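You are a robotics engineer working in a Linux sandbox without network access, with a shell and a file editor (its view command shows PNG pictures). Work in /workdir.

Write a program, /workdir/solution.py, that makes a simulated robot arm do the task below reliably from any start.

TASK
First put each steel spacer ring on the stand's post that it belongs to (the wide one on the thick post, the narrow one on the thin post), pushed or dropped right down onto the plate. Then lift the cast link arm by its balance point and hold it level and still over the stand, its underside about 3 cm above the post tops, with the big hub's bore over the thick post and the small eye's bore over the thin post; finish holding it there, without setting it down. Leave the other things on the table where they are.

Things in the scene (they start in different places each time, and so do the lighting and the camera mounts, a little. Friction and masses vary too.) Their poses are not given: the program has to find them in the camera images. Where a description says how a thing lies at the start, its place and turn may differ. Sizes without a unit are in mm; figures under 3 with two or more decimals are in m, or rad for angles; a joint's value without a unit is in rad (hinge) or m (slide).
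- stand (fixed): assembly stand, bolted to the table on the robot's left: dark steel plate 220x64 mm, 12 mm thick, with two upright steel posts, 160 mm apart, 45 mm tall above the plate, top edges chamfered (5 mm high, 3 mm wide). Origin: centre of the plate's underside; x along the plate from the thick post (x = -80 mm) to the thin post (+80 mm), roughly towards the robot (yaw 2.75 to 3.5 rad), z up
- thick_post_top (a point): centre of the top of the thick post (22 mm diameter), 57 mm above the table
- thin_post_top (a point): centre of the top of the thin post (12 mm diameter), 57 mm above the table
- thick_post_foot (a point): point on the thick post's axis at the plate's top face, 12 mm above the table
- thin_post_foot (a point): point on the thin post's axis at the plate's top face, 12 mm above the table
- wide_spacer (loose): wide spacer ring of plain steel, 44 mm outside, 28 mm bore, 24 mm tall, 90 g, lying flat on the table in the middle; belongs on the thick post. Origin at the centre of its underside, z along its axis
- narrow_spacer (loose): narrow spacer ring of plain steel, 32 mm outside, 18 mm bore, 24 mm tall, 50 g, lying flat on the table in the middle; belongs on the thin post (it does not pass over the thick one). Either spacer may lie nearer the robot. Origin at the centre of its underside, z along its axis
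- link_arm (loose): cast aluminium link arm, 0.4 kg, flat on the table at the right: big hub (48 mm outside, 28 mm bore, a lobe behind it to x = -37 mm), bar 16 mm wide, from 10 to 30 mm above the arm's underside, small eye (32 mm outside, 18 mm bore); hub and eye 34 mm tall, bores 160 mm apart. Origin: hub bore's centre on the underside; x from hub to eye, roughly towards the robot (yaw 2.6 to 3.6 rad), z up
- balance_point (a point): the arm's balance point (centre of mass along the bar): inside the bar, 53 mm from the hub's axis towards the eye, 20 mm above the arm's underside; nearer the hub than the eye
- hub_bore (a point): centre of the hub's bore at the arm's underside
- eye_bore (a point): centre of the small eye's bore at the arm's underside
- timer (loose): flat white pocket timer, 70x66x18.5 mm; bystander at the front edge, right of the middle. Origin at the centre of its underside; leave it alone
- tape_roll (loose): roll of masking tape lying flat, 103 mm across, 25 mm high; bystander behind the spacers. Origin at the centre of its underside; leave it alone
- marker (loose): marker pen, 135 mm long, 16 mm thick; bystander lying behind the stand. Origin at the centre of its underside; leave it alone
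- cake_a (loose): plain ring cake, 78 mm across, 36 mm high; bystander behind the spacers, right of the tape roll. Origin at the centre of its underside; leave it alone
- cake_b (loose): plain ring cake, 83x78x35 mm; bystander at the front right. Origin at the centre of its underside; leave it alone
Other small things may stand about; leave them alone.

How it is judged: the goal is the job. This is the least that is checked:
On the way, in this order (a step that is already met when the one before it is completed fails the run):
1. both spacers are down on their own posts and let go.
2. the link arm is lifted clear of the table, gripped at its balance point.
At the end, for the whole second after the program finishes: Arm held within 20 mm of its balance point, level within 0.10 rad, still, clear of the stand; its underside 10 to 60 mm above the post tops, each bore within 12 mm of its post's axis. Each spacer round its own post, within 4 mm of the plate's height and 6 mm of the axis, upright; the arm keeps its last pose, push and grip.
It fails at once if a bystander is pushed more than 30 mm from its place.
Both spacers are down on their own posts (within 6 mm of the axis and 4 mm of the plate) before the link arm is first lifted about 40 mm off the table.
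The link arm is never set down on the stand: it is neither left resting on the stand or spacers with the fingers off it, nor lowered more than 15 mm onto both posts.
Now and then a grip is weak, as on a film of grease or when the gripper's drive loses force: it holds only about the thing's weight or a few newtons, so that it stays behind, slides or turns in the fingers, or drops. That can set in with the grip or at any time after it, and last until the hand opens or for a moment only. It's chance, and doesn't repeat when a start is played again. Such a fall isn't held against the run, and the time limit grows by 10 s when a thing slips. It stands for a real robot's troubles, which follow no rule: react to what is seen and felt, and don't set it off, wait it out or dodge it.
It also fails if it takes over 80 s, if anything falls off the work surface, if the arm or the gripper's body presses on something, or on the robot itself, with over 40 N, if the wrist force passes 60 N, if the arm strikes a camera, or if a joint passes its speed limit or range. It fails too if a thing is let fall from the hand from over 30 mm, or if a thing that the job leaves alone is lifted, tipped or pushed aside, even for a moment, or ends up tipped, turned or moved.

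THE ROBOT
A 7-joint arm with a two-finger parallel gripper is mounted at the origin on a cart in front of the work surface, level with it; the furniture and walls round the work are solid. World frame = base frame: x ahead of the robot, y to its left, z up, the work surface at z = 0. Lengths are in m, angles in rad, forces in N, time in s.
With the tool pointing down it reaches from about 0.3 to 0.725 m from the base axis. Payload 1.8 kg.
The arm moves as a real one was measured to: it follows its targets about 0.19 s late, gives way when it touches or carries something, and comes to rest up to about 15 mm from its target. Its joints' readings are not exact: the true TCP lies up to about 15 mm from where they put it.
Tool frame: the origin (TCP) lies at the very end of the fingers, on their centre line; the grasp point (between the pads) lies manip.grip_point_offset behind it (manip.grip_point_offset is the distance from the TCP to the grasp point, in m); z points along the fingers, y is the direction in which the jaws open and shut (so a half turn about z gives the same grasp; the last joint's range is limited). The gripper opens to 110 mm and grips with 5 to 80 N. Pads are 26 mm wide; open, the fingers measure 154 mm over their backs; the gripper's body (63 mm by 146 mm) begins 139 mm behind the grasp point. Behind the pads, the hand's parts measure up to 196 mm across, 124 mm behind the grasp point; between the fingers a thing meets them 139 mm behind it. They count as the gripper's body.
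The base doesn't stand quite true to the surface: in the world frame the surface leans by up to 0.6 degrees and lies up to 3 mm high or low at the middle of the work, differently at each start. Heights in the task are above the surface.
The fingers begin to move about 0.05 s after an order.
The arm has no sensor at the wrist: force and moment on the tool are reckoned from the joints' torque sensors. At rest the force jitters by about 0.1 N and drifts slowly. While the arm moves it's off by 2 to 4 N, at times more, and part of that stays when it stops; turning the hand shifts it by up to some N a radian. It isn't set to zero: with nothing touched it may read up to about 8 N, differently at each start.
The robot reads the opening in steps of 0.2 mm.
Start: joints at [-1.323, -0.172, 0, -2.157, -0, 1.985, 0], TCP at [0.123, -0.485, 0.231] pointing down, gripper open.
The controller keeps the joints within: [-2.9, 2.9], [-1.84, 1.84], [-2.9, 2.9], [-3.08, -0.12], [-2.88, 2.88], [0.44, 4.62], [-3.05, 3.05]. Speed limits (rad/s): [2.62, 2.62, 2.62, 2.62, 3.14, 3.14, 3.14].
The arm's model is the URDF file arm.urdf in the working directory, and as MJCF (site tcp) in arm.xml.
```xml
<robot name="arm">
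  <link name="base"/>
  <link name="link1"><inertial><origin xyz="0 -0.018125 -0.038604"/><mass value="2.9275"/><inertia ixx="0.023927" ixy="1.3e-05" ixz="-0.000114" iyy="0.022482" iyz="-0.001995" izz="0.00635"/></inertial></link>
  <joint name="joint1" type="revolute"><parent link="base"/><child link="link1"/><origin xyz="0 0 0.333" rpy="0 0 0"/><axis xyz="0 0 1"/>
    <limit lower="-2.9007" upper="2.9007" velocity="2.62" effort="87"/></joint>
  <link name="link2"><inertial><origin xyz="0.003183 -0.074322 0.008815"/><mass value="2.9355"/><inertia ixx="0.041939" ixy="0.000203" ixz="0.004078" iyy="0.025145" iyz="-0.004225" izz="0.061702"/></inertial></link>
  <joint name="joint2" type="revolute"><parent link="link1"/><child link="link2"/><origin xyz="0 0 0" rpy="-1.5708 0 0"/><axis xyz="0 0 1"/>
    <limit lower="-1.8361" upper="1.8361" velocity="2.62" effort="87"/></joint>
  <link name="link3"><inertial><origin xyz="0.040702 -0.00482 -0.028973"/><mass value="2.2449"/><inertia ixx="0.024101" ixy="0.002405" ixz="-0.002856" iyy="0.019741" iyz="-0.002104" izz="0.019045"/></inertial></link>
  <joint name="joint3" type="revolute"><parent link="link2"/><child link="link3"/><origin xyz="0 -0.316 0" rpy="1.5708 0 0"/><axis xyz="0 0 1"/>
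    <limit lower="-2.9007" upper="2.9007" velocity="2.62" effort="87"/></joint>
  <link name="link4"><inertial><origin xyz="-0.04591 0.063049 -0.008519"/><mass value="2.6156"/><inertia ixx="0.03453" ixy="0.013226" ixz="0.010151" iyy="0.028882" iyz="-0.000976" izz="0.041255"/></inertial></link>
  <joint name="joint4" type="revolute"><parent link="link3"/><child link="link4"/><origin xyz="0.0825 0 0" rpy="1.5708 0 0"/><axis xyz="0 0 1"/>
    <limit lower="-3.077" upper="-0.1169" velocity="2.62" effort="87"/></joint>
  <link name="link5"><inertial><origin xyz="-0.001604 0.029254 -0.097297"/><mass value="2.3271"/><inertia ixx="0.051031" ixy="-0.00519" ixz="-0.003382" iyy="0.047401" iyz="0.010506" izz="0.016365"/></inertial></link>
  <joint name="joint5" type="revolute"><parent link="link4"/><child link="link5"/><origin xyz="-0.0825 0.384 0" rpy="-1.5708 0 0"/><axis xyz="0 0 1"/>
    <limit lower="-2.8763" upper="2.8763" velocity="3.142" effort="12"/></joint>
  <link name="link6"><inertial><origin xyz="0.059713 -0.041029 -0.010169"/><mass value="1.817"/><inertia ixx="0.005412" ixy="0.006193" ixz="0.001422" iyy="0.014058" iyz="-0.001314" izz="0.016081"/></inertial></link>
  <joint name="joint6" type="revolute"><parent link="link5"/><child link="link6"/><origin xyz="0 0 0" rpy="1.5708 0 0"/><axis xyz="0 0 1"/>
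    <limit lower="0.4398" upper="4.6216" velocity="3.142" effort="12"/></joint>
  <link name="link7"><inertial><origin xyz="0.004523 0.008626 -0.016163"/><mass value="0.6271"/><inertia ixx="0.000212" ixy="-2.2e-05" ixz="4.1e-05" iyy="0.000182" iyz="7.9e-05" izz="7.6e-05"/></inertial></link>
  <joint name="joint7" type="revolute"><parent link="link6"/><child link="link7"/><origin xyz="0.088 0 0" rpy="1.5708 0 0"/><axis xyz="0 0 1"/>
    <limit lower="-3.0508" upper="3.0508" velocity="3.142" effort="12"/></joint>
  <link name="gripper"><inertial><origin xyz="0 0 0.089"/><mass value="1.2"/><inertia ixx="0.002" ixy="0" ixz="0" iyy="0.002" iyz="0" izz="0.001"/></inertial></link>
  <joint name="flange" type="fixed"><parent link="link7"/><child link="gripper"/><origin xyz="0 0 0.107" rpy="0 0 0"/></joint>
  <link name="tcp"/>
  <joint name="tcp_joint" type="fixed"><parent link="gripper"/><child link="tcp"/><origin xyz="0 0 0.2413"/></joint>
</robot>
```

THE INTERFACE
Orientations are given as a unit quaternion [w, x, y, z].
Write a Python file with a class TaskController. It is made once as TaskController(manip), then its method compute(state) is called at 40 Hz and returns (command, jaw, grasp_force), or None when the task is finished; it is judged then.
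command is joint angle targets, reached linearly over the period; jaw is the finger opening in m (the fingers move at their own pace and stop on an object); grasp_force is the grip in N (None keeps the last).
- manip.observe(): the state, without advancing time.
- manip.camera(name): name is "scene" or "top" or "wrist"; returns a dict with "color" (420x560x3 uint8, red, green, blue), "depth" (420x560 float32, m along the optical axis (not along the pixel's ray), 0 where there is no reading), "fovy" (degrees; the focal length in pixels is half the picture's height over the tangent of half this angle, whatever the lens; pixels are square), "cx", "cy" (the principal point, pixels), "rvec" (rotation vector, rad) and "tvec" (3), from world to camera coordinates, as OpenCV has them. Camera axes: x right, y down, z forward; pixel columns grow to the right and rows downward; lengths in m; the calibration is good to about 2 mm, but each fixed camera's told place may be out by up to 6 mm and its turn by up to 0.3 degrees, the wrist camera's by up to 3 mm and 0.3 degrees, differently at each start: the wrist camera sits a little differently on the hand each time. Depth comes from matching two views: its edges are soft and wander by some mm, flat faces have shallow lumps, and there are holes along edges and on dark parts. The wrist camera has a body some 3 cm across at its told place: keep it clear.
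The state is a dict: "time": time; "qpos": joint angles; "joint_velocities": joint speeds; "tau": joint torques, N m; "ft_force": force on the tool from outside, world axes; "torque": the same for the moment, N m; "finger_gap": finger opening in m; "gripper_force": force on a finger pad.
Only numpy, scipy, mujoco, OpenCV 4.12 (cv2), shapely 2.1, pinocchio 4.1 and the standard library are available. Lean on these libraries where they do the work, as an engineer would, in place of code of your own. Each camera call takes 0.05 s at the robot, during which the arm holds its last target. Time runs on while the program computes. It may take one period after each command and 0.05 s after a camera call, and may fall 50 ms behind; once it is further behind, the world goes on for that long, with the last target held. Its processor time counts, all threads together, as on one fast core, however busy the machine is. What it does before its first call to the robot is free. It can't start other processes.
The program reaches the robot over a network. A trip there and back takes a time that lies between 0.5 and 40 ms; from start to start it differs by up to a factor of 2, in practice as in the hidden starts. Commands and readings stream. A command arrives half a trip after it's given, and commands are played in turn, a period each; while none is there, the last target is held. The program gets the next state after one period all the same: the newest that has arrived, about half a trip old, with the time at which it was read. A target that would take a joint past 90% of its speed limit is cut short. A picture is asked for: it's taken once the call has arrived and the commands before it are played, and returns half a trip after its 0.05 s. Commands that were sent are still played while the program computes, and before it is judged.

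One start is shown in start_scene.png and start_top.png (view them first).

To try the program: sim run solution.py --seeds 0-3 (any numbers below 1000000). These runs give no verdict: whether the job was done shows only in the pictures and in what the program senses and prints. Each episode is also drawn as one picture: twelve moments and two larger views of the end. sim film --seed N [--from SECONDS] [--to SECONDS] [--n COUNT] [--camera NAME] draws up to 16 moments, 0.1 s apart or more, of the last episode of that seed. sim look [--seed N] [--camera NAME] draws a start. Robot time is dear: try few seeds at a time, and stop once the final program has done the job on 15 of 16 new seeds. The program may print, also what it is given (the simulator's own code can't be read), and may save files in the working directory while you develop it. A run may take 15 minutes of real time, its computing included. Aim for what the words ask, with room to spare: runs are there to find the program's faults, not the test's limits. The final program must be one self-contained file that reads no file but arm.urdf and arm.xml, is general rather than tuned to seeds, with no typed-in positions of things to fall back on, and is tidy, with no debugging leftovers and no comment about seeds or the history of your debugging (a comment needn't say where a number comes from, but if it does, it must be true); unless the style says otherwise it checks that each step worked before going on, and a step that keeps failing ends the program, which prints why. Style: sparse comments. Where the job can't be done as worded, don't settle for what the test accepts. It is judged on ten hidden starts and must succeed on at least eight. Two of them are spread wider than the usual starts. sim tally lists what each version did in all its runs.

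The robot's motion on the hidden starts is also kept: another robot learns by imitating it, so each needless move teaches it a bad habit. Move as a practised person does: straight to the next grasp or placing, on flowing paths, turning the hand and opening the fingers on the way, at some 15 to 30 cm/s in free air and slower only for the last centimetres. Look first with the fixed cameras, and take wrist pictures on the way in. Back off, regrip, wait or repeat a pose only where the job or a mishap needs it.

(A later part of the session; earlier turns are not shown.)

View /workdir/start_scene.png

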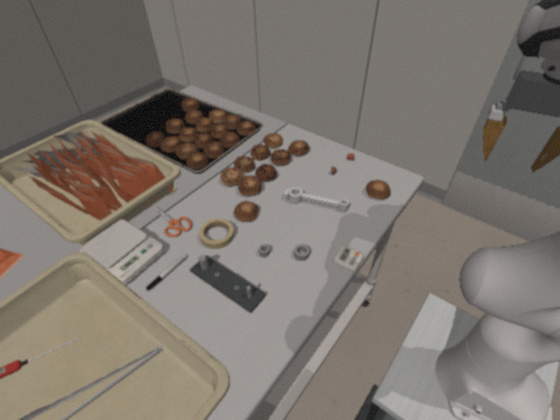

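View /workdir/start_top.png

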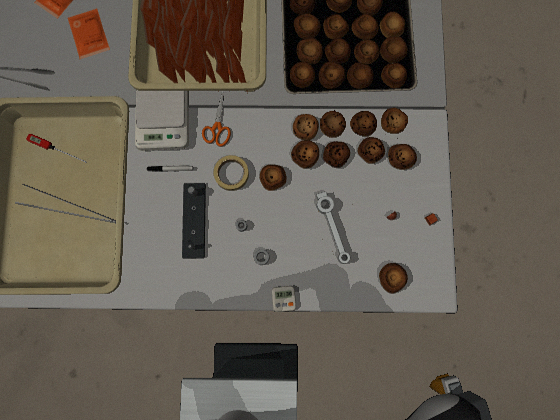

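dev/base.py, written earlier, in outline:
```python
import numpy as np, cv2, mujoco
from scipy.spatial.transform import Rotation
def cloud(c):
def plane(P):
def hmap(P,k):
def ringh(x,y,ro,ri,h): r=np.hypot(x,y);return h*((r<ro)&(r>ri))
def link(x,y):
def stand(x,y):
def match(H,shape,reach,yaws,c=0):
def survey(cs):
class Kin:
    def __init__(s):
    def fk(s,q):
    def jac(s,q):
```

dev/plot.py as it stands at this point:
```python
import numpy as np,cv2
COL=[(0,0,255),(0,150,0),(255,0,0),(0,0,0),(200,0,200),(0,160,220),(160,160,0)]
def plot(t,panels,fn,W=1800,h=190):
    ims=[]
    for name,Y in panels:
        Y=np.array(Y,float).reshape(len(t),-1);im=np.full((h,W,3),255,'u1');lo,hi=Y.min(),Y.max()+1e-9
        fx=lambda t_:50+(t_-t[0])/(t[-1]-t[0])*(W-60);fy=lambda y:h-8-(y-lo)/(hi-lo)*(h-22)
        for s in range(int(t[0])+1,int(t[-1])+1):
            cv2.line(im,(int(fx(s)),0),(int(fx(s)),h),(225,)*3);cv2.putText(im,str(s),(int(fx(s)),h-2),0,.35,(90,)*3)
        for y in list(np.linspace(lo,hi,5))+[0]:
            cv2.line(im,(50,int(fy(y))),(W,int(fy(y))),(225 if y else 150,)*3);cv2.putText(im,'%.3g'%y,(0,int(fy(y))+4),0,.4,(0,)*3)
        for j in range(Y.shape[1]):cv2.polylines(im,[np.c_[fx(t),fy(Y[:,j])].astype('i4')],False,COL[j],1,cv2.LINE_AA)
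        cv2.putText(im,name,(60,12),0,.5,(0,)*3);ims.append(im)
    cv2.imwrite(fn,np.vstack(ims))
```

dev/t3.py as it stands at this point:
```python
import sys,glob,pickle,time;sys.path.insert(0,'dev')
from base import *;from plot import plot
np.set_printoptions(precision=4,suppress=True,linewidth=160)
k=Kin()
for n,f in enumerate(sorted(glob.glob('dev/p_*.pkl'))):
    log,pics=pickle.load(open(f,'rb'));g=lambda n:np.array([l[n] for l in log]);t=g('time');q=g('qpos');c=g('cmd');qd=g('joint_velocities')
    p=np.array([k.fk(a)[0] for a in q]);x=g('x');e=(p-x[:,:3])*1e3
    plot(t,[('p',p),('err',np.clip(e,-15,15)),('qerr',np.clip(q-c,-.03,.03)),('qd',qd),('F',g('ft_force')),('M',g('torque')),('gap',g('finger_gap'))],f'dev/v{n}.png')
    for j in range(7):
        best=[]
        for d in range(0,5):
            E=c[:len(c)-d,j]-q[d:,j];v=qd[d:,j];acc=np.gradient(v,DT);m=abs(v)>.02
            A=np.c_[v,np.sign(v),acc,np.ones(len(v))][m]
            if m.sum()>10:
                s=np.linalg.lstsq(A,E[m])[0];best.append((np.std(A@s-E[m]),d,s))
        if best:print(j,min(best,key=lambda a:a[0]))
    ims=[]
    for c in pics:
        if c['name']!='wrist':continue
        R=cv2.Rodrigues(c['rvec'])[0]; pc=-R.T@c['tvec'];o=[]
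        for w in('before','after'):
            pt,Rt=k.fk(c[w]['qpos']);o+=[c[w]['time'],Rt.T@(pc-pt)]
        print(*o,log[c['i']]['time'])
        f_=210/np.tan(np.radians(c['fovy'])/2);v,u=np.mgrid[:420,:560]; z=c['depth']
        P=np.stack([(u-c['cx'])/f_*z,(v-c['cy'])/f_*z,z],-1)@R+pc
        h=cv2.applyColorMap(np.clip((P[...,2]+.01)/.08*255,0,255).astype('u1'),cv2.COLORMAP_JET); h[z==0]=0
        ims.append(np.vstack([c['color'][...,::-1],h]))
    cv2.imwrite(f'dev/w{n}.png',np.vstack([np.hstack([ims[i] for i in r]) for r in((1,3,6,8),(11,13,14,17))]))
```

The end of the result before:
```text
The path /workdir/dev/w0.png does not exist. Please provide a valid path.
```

```bash
cd /workdir; sed -i "s/,log\[c\['i'\]\]\['time'\])/)/; s/^        print(\*o)/        pass/" dev/t3.py; python dev/t3.py >/dev/null
cat > dev/t4.py <<'E'
import sys,glob,pickle,time;sys.path.insert(0,'dev')
from base import *;from plot import plot
np.set_printoptions(precision=3,suppress=True,linewidth=160)
k=Kin()
Kq=np.diag([40,30,50,25,35,25,10.]);Dq=np.diag([4,6,5,5,3,2,1.])
for n,f in enumerate(sorted(glob.glob('dev/p_*.pkl'))):
    log,pics=pickle.load(open(f,'rb'));g=lambda n:np.array([l[n] for l in log]);t=g('time');q=g('qpos');c=g('cmd');qd=g('joint_velocities')
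    Js=np.array([k.jac(a) for a in q]);acc=np.gradient(qd,t,axis=0);I=[]
    for a,v,b in zip(q,qd,acc):
        k.d.qpos[:]=a;k.d.qvel[:]=0;mujoco.mj_forward(k.m,k.d);o=np.zeros(7);mujoco.mj_mulM(k.m,k.d,o,b);I.append(o)
    I=np.array(I);ok=np.ones(len(t),bool)
    for i in np.nonzero(np.diff(t)>.04)[0]:ok[max(i-3,0):i+6]=0
    for d in (.025,.04,.055,.07,.085,.1):
        e=np.array([np.interp(t-d,t,c[:,j]) for j in range(7)]).T-q
        JJ=lambda s,v:np.einsum('nij,nik,nk->nj',Js[:,s],Js[:,s],v)
        y=e@Kq-I
        cols=[JJ(np.s_[:3],e),JJ(np.s_[3:],e),-JJ(np.s_[:3],qd),-JJ(np.s_[3:],qd)]
        for j in (0,1,3,5,6):
            E=np.eye(7)[j];cols+=[-qd*E,-np.sign(qd)*E,np.ones_like(qd)*E]
        m=(abs(qd)>.02)&ok[:,None];m[:,[2,4]]=0
        A=np.stack([a[m] for a in cols],1);s=np.linalg.lstsq(A,-y[m])[0];print(d,np.std(A@s+y[m]),s[:4],s[4:].reshape(-1,3).T.ravel())
    d=.06;e=np.array([np.interp(t-d,t,c[:,j]) for j in range(7)]).T-q
    T=e@Kq+400*JJ(np.s_[:3],e)+15*JJ(np.s_[3:],e)-qd@Dq-37*JJ(np.s_[:3],qd)-2*JJ(np.s_[3:],qd)-I
    T2=T+350*JJ(np.s_[:3],e)
    plot(t,[(str(j),np.c_[np.clip(T[:,j],-4,4),np.clip(T2[:,j],-4,4),np.clip(qd[:,j]*20,-1,1)]) for j in range(7)],f'dev/v{n}.png')
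E
python dev/t4.py
```

View /workdir/dev/v0.png

View /workdir/dev/w0.png

```text
0.025 0.4339740276409413 [106.185   0.707  11.097   0.338] [ 8.904  6.117  8.151  3.969  1.849  0.467  0.828  0.481  0.668  0.185 -0.248  0.066  0.441  0.107 -0.045]
0.04 0.4103759506066424 [126.226   2.356  13.322   0.597] [ 8.442  5.931  7.801  3.736  1.766  0.466  0.798  0.493  0.696  0.204 -0.214  0.019  0.482  0.132 -0.039]
0.055 0.39413946286906265 [148.314   4.154  15.44    0.829] [ 7.959  5.75   7.436  3.474  1.692  0.466  0.77   0.507  0.729  0.225 -0.173 -0.034  0.529  0.16  -0.033]
0.07 0.3885679853996979 [171.909   5.804  17.332   0.978] [ 7.423  5.555  7.044  3.186  1.621  0.469  0.742  0.523  0.764  0.243 -0.128 -0.089  0.579  0.19  -0.026]
0.085 0.3956705344925617 [196.494   6.921  18.948   0.988] [ 6.811  5.333  6.625  2.888  1.558  0.476  0.716  0.542  0.792  0.254 -0.079 -0.146  0.631  0.22  -0.016]
0.1 0.41682775224162105 [222.013   7.157  20.365   0.826] [ 6.107  5.082  6.186  2.603  1.512  0.487  0.69   0.563  0.809  0.254 -0.026 -0.204  0.684  0.248 -0.002]
0.025 0.4689752364387769 [72.48  -1.242  5.685  0.427] [ 8.259  6.121  8.034  3.647  1.37   0.394  0.879  0.468  0.607  0.108 -0.211 -0.003  0.401  0.112 -0.129]
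0.04 0.4420880725191035 [90.41   0.221  8.331  0.698] [ 7.629  5.936  7.704  3.338  1.264  0.398  0.836  0.455  0.649  0.128 -0.185 -0.028  0.446  0.141 -0.125]
0.055 0.4240272246523747 [111.189   1.826  11.063   0.948] [ 6.962  5.752  7.369  3.     1.162  0.405  0.795  0.444  0.697  0.148 -0.154 -0.06   0.499  0.175 -0.122]
0.07 0.41706563319429 [134.657   3.293  13.782   1.124] [ 6.231  5.551  7.018  2.638  1.064  0.417  0.758  0.435  0.745  0.167 -0.119 -0.096  0.558  0.213 -0.117]
0.085 0.4222644562722906 [160.59    4.25   16.421   1.172] [ 5.412  5.325  6.651  2.276  0.973  0.437  0.723  0.43   0.787  0.179 -0.082 -0.136  0.622  0.253 -0.111]
0.1 0.44067629852081475 [189.053   4.325  19.013   1.058] [ 4.475  5.074  6.267  1.947  0.893  0.464  0.689  0.431  0.815  0.181 -0.042 -0.179  0.69   0.295 -0.101]
```

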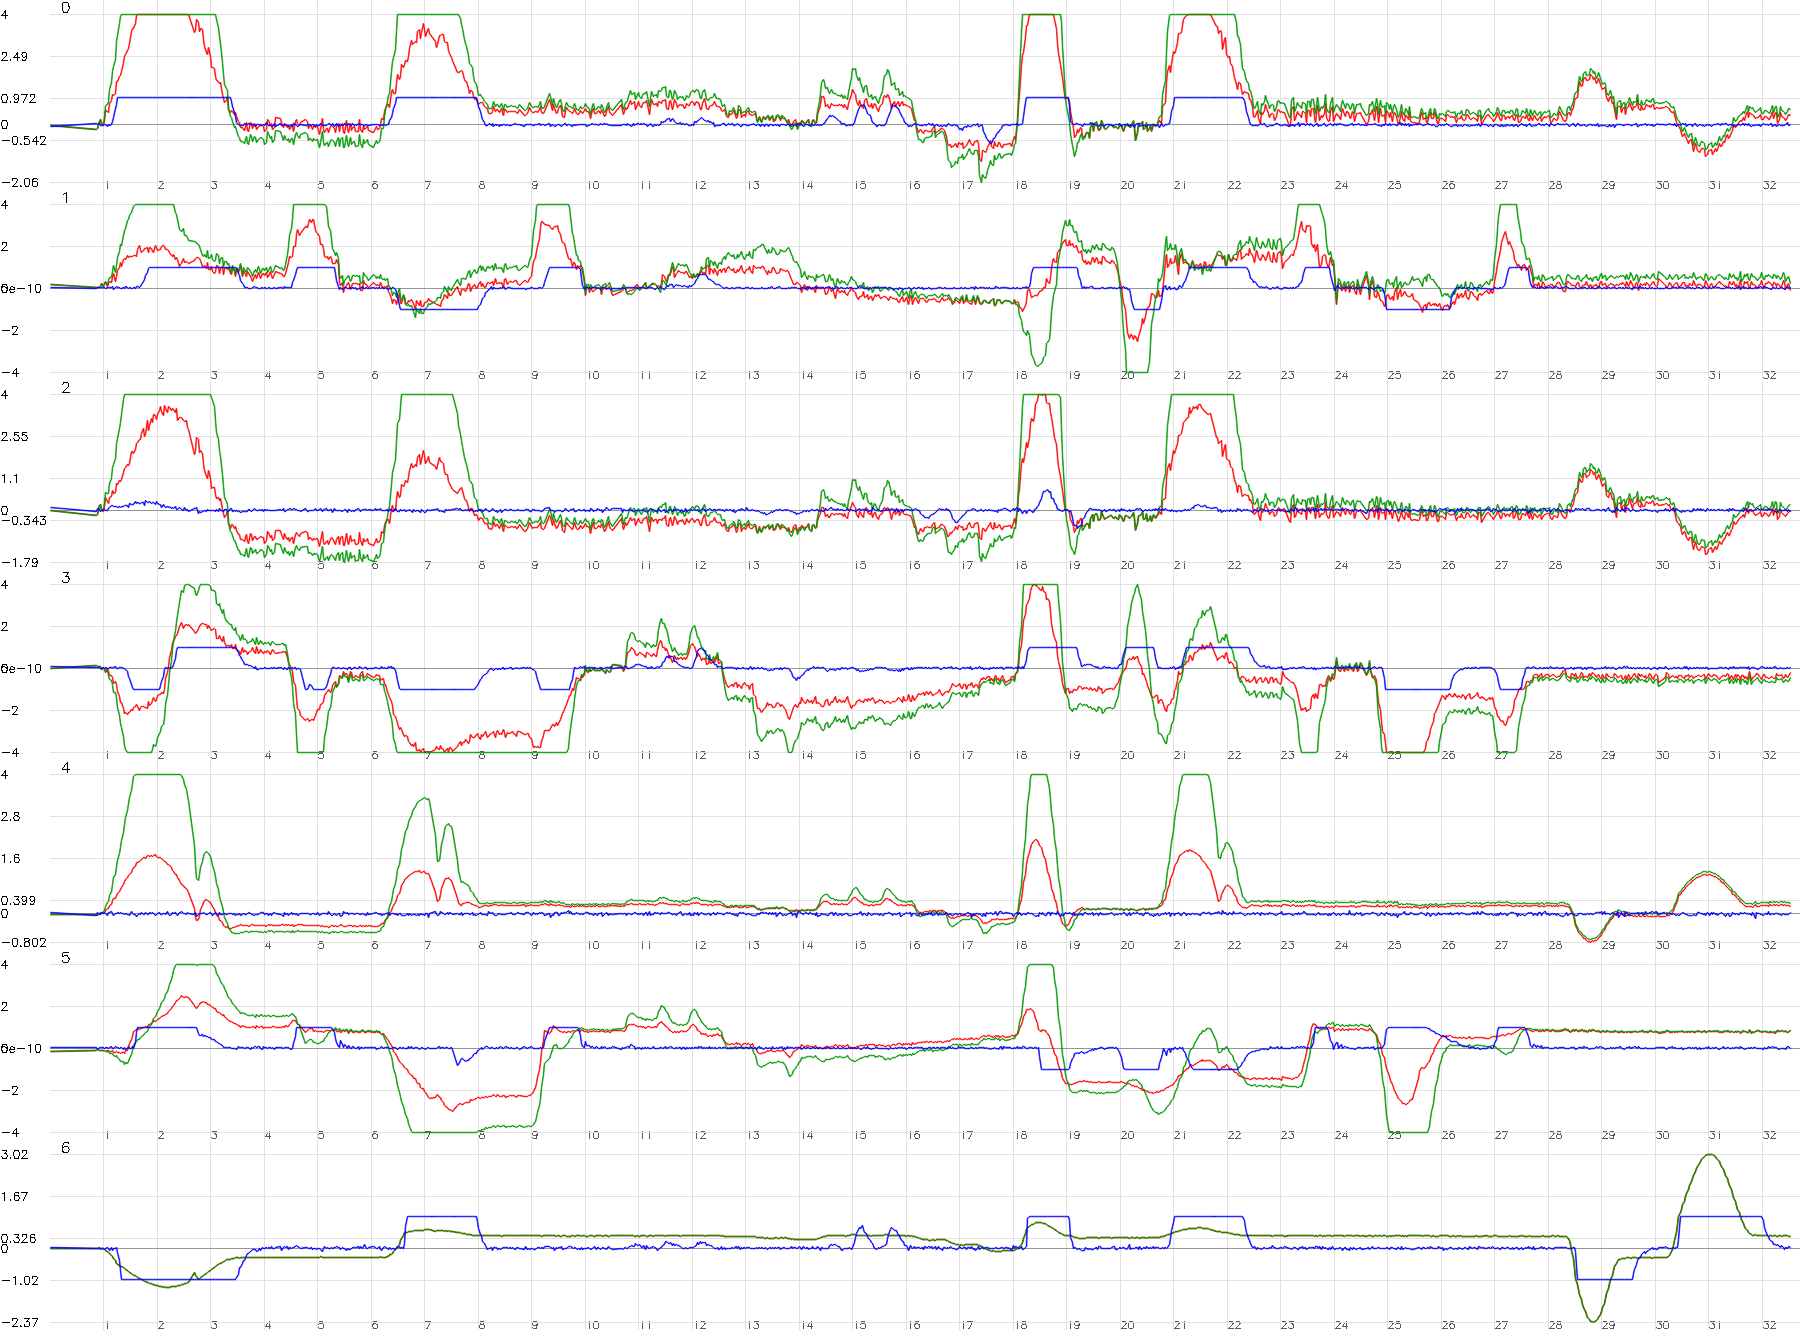

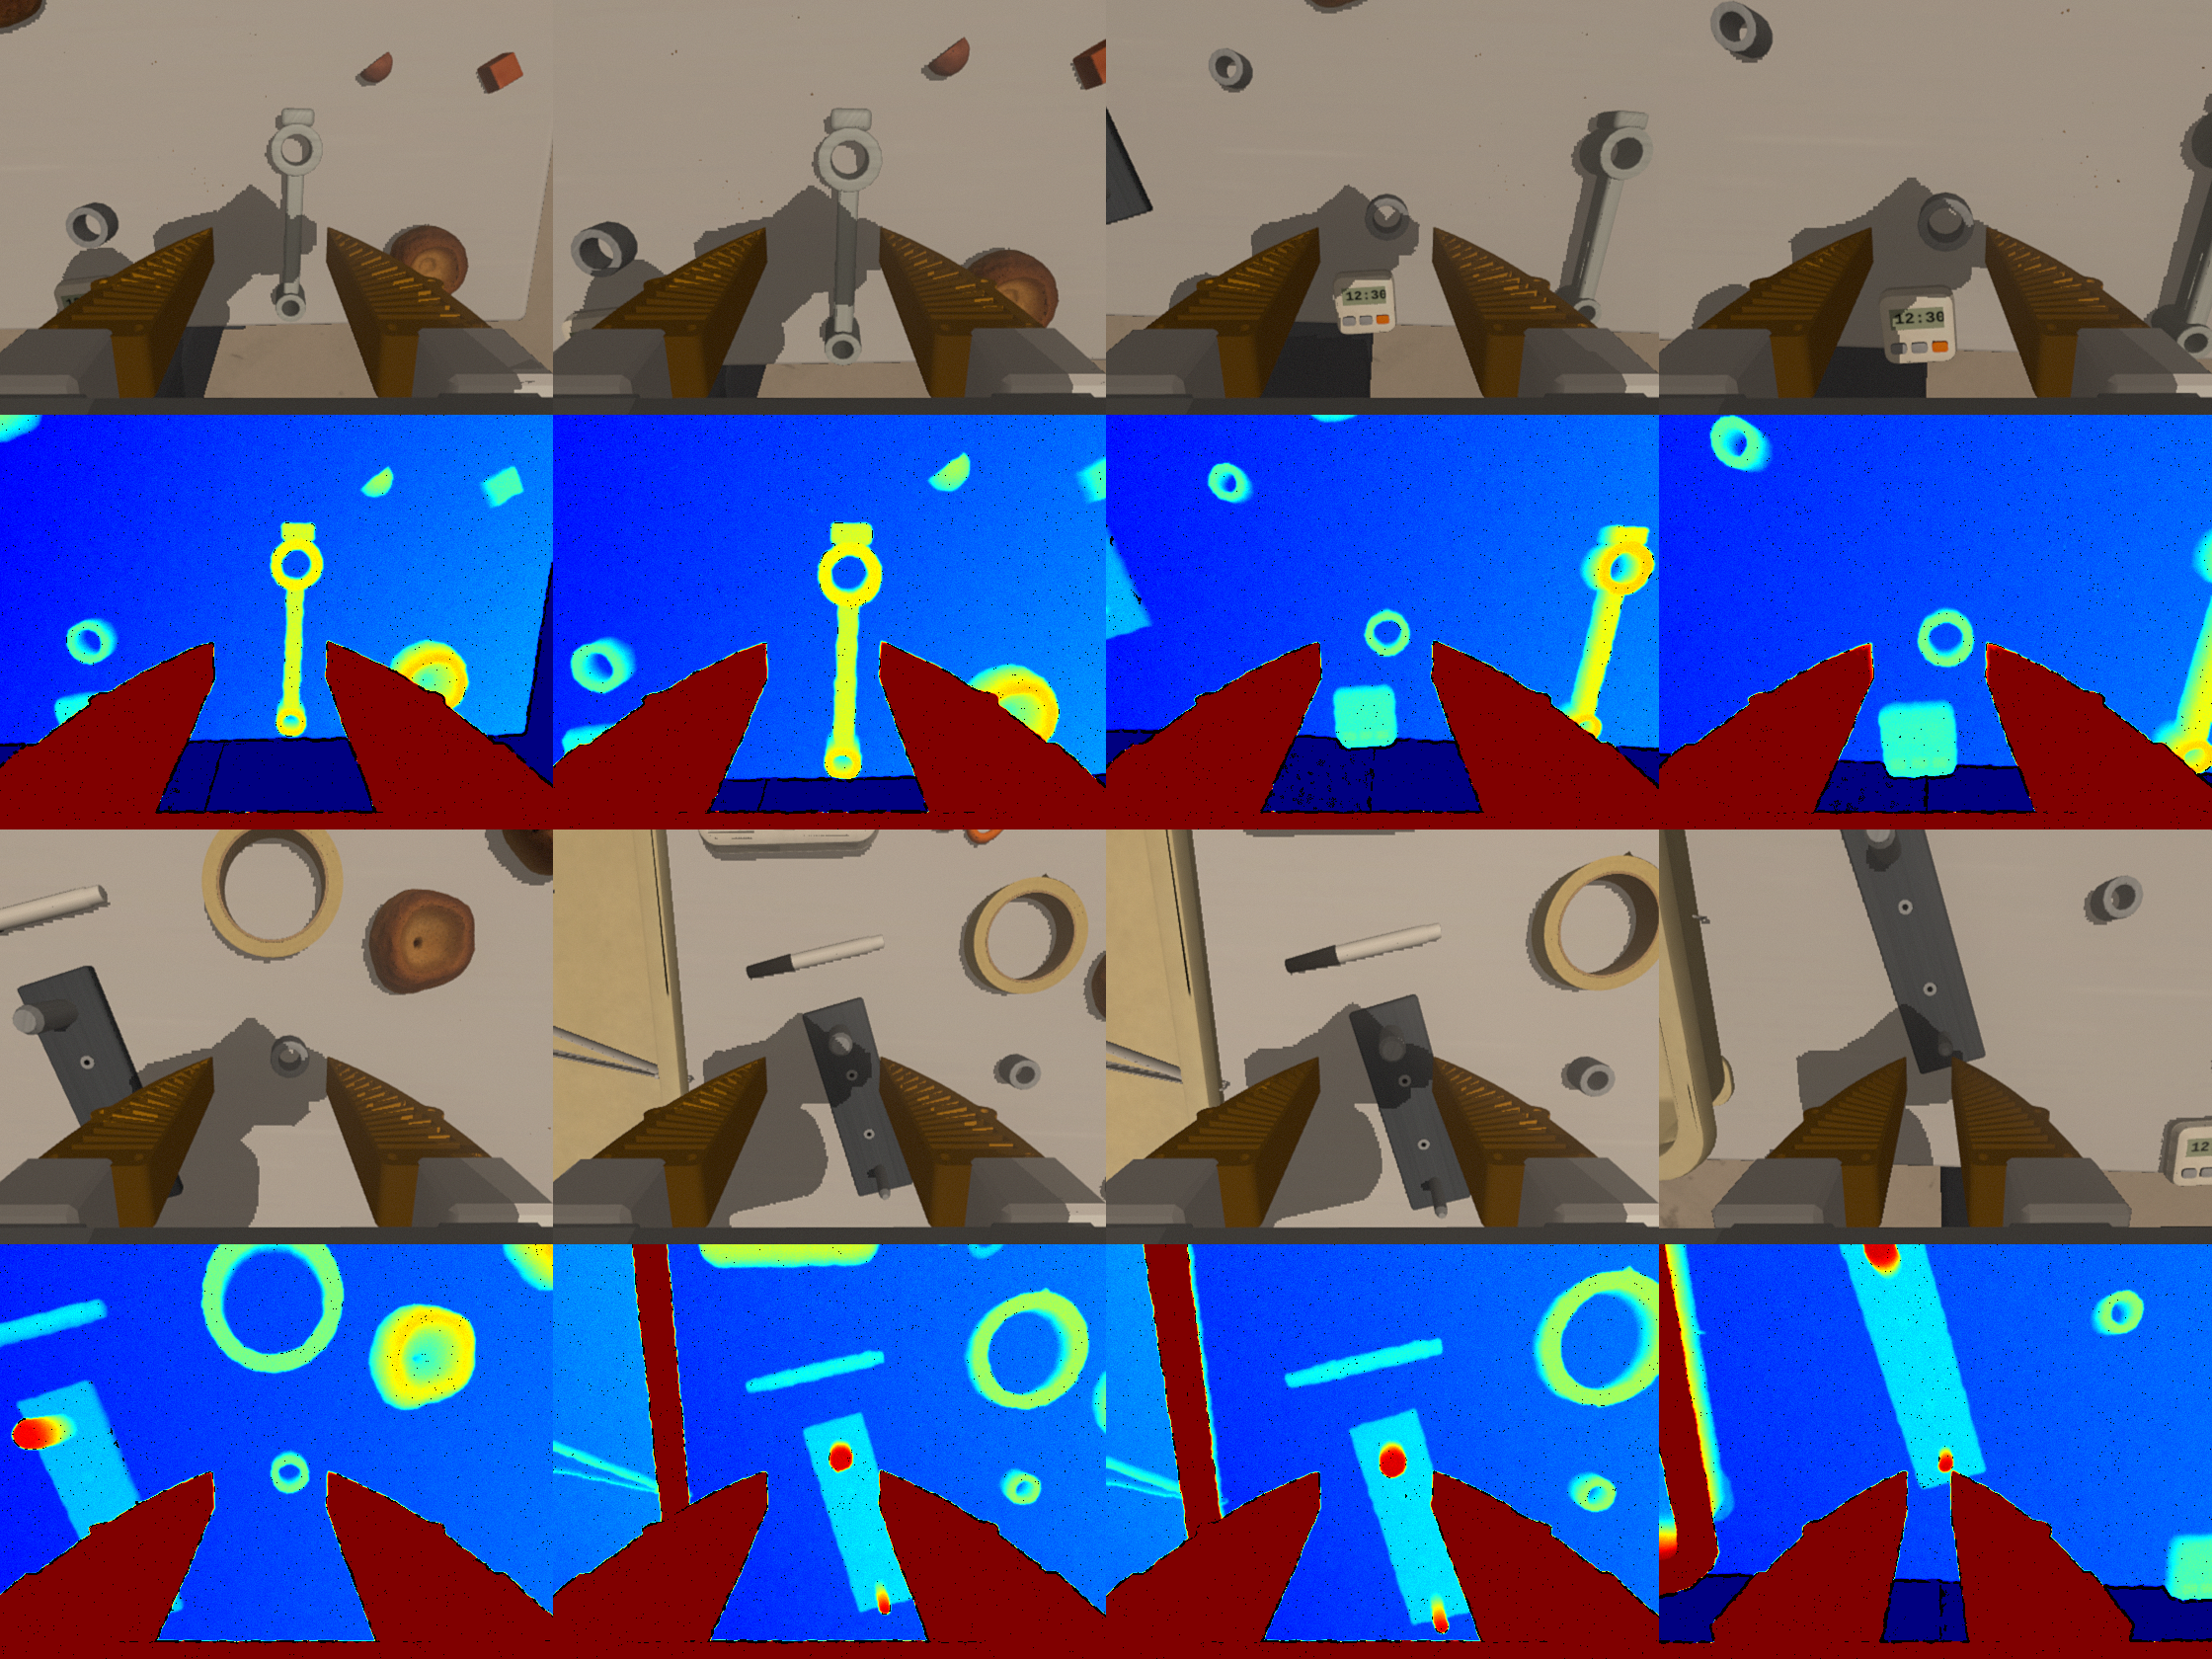

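```bash
cd /workdir; which gcc cc g++ clang; cat > dev/plant.py <<'E'
import numpy as np,mujoco
H=.005
NAMES='Kx Kr Dx Dr'.split()
P0=np.r_[400,15,37,2, 40,30,50,25,35,25,10, 8,6,6,7,3,3,1.6, .5,.8,.5,.6,.7,.7,.25, .05,.02]
class Plant:
    def __init__(s,P,q,mass=0.):
        s.m=m=mujoco.MjModel.from_xml_path('arm.xml');s.d=mujoco.MjData(m);m.opt.timestep=H;m.opt.gravity[:]=0;m.opt.integrator=mujoco.mjtIntegrator.mjINT_IMPLICITFAST
        s.P=P;m.dof_damping[:]=P[11:18];m.dof_frictionloss[:]=P[18:25];m.dof_solimp[:,:2]=.9999;m.dof_solref[:,0]=2*H;m.opt.noslip_iterations=0
        s.d.qpos[:]=q;s.c=q.copy();s.J=np.zeros((6,7));s.K=np.repeat(P[:2],3);s.D=np.repeat(P[2:4],3);s.F=np.zeros(6);s.F[2]=-9.81*mass;s.a=1-np.exp(-H/P[26])
    def step(s,c):
        m,d,J=s.m,s.d,s.J;mujoco.mj_step1(m,d);mujoco.mj_jacSite(m,d,J[:3],J[3:],0)
        s.c+=(c-s.c)*s.a;e=s.c-d.qpos
        d.qfrc_applied[:]=s.P[4:11]*e+(s.K*(J@e)-s.D*(J@d.qvel)+s.F)@J+d.qfrc_bias
        mujoco.mj_step2(m,d)
E
cat > dev/fit.py <<'E'
import os;os.environ['OMP_NUM_THREADS']=os.environ['OPENBLAS_NUM_THREADS']='1'
import sys,glob,pickle;sys.path.insert(0,'dev')
from plant import *;from plot import plot
from multiprocessing import Pool
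from scipy.optimize import least_squares
np.set_printoptions(precision=3,suppress=True,linewidth=160)
def run(f):
    log,_=pickle.load(open(f,'rb'));g=lambda n:np.array([l[n] for l in log])[1:];t=g('time');q=g('qpos');c=g('cmd')
    tt=np.c_[t,t+.0249].ravel();cc=np.stack([np.vstack([c[:1],c[:-1]]),c],1).reshape(-1,7);tt=np.maximum.accumulate(tt)
    T=np.arange(t[0],t[-1],H)
    def sim(x):
        P=P0*np.exp(x[:27]);p=Plant(P,q[0],x[27]);C=np.array([np.interp(T-P[25],tt,cc[:,j]) for j in range(7)]).T;Q=[]
        for a in C:Q.append(p.d.qpos.copy());p.step(a)
        Q=np.array(Q);return np.array([np.interp(t,T,Q[:,j]) for j in range(7)]).T
    r=least_squares(lambda x:np.r_[(sim(x-1)-q).ravel()*1e3,2*(x-1)],np.ones(28),diff_step=.01,max_nfev=22,x_scale=1,loss='soft_l1');x=r.x-1
    e=sim(x)-q;P=P0*np.exp(x[:27]);print(f,e.std(0)*1e3,P[:4],P[4:11],P[11:18],P[18:25],P[25:],x[27],sep='\n');np.save(f[:-4]+'_P.npy',P)
    plot(t,[(str(j),np.c_[e[:,j],np.clip(c[:,j]-q[:,j],-.04,.04)/4]) for j in range(7)],f[:-4]+'.png')
with Pool(2) as p:p.map(run,sorted(glob.glob('dev/p_*.pkl')))
E
time python dev/fit.py
```

```text
dev/p_fd34.pkl
[1.217 2.904 1.426 5.297 0.088 1.431 1.491]
[373.42   13.463  34.815   1.766]
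[56.719 28.649 65.668 50.572 36.948 52.054  8.034]
[7.935 6.832 7.889 8.569 3.405 4.634 0.973]
[0.909 1.021 0.801 1.24  1.069 1.628 0.323]
[0.054 0.033]
0.1166526850545051
dev/p_e4e4.pkl
[0.972 2.169 1.306 4.646 0.161 1.485 1.492]
[394.568  17.181  44.334   2.27 ]
[46.854 20.247 17.372 47.65  34.063 47.637  7.389]
[5.723 5.511 5.004 9.182 2.535 4.682 0.967]
[0.759 0.81  0.408 0.885 1.087 1.594 0.377]
[0.059 0.023]
0.12040938462980555
which: no gcc in (/usr/local/sbin:/usr/local/bin:/usr/sbin:/usr/bin:/sbin:/bin)
which: no cc in (/usr/local/sbin:/usr/local/bin:/usr/sbin:/usr/bin:/sbin:/bin)
which: no g++ in (/usr/local/sbin:/usr/local/bin:/usr/sbin:/usr/bin:/sbin:/bin)
which: no clang in (/usr/local/sbin:/usr/local/bin:/usr/sbin:/usr/bin:/sbin:/bin)

real	1m2.553s
user	2m4.181s
sys	0m0.216s
```

View /workdir/dev/p_e4e4.png

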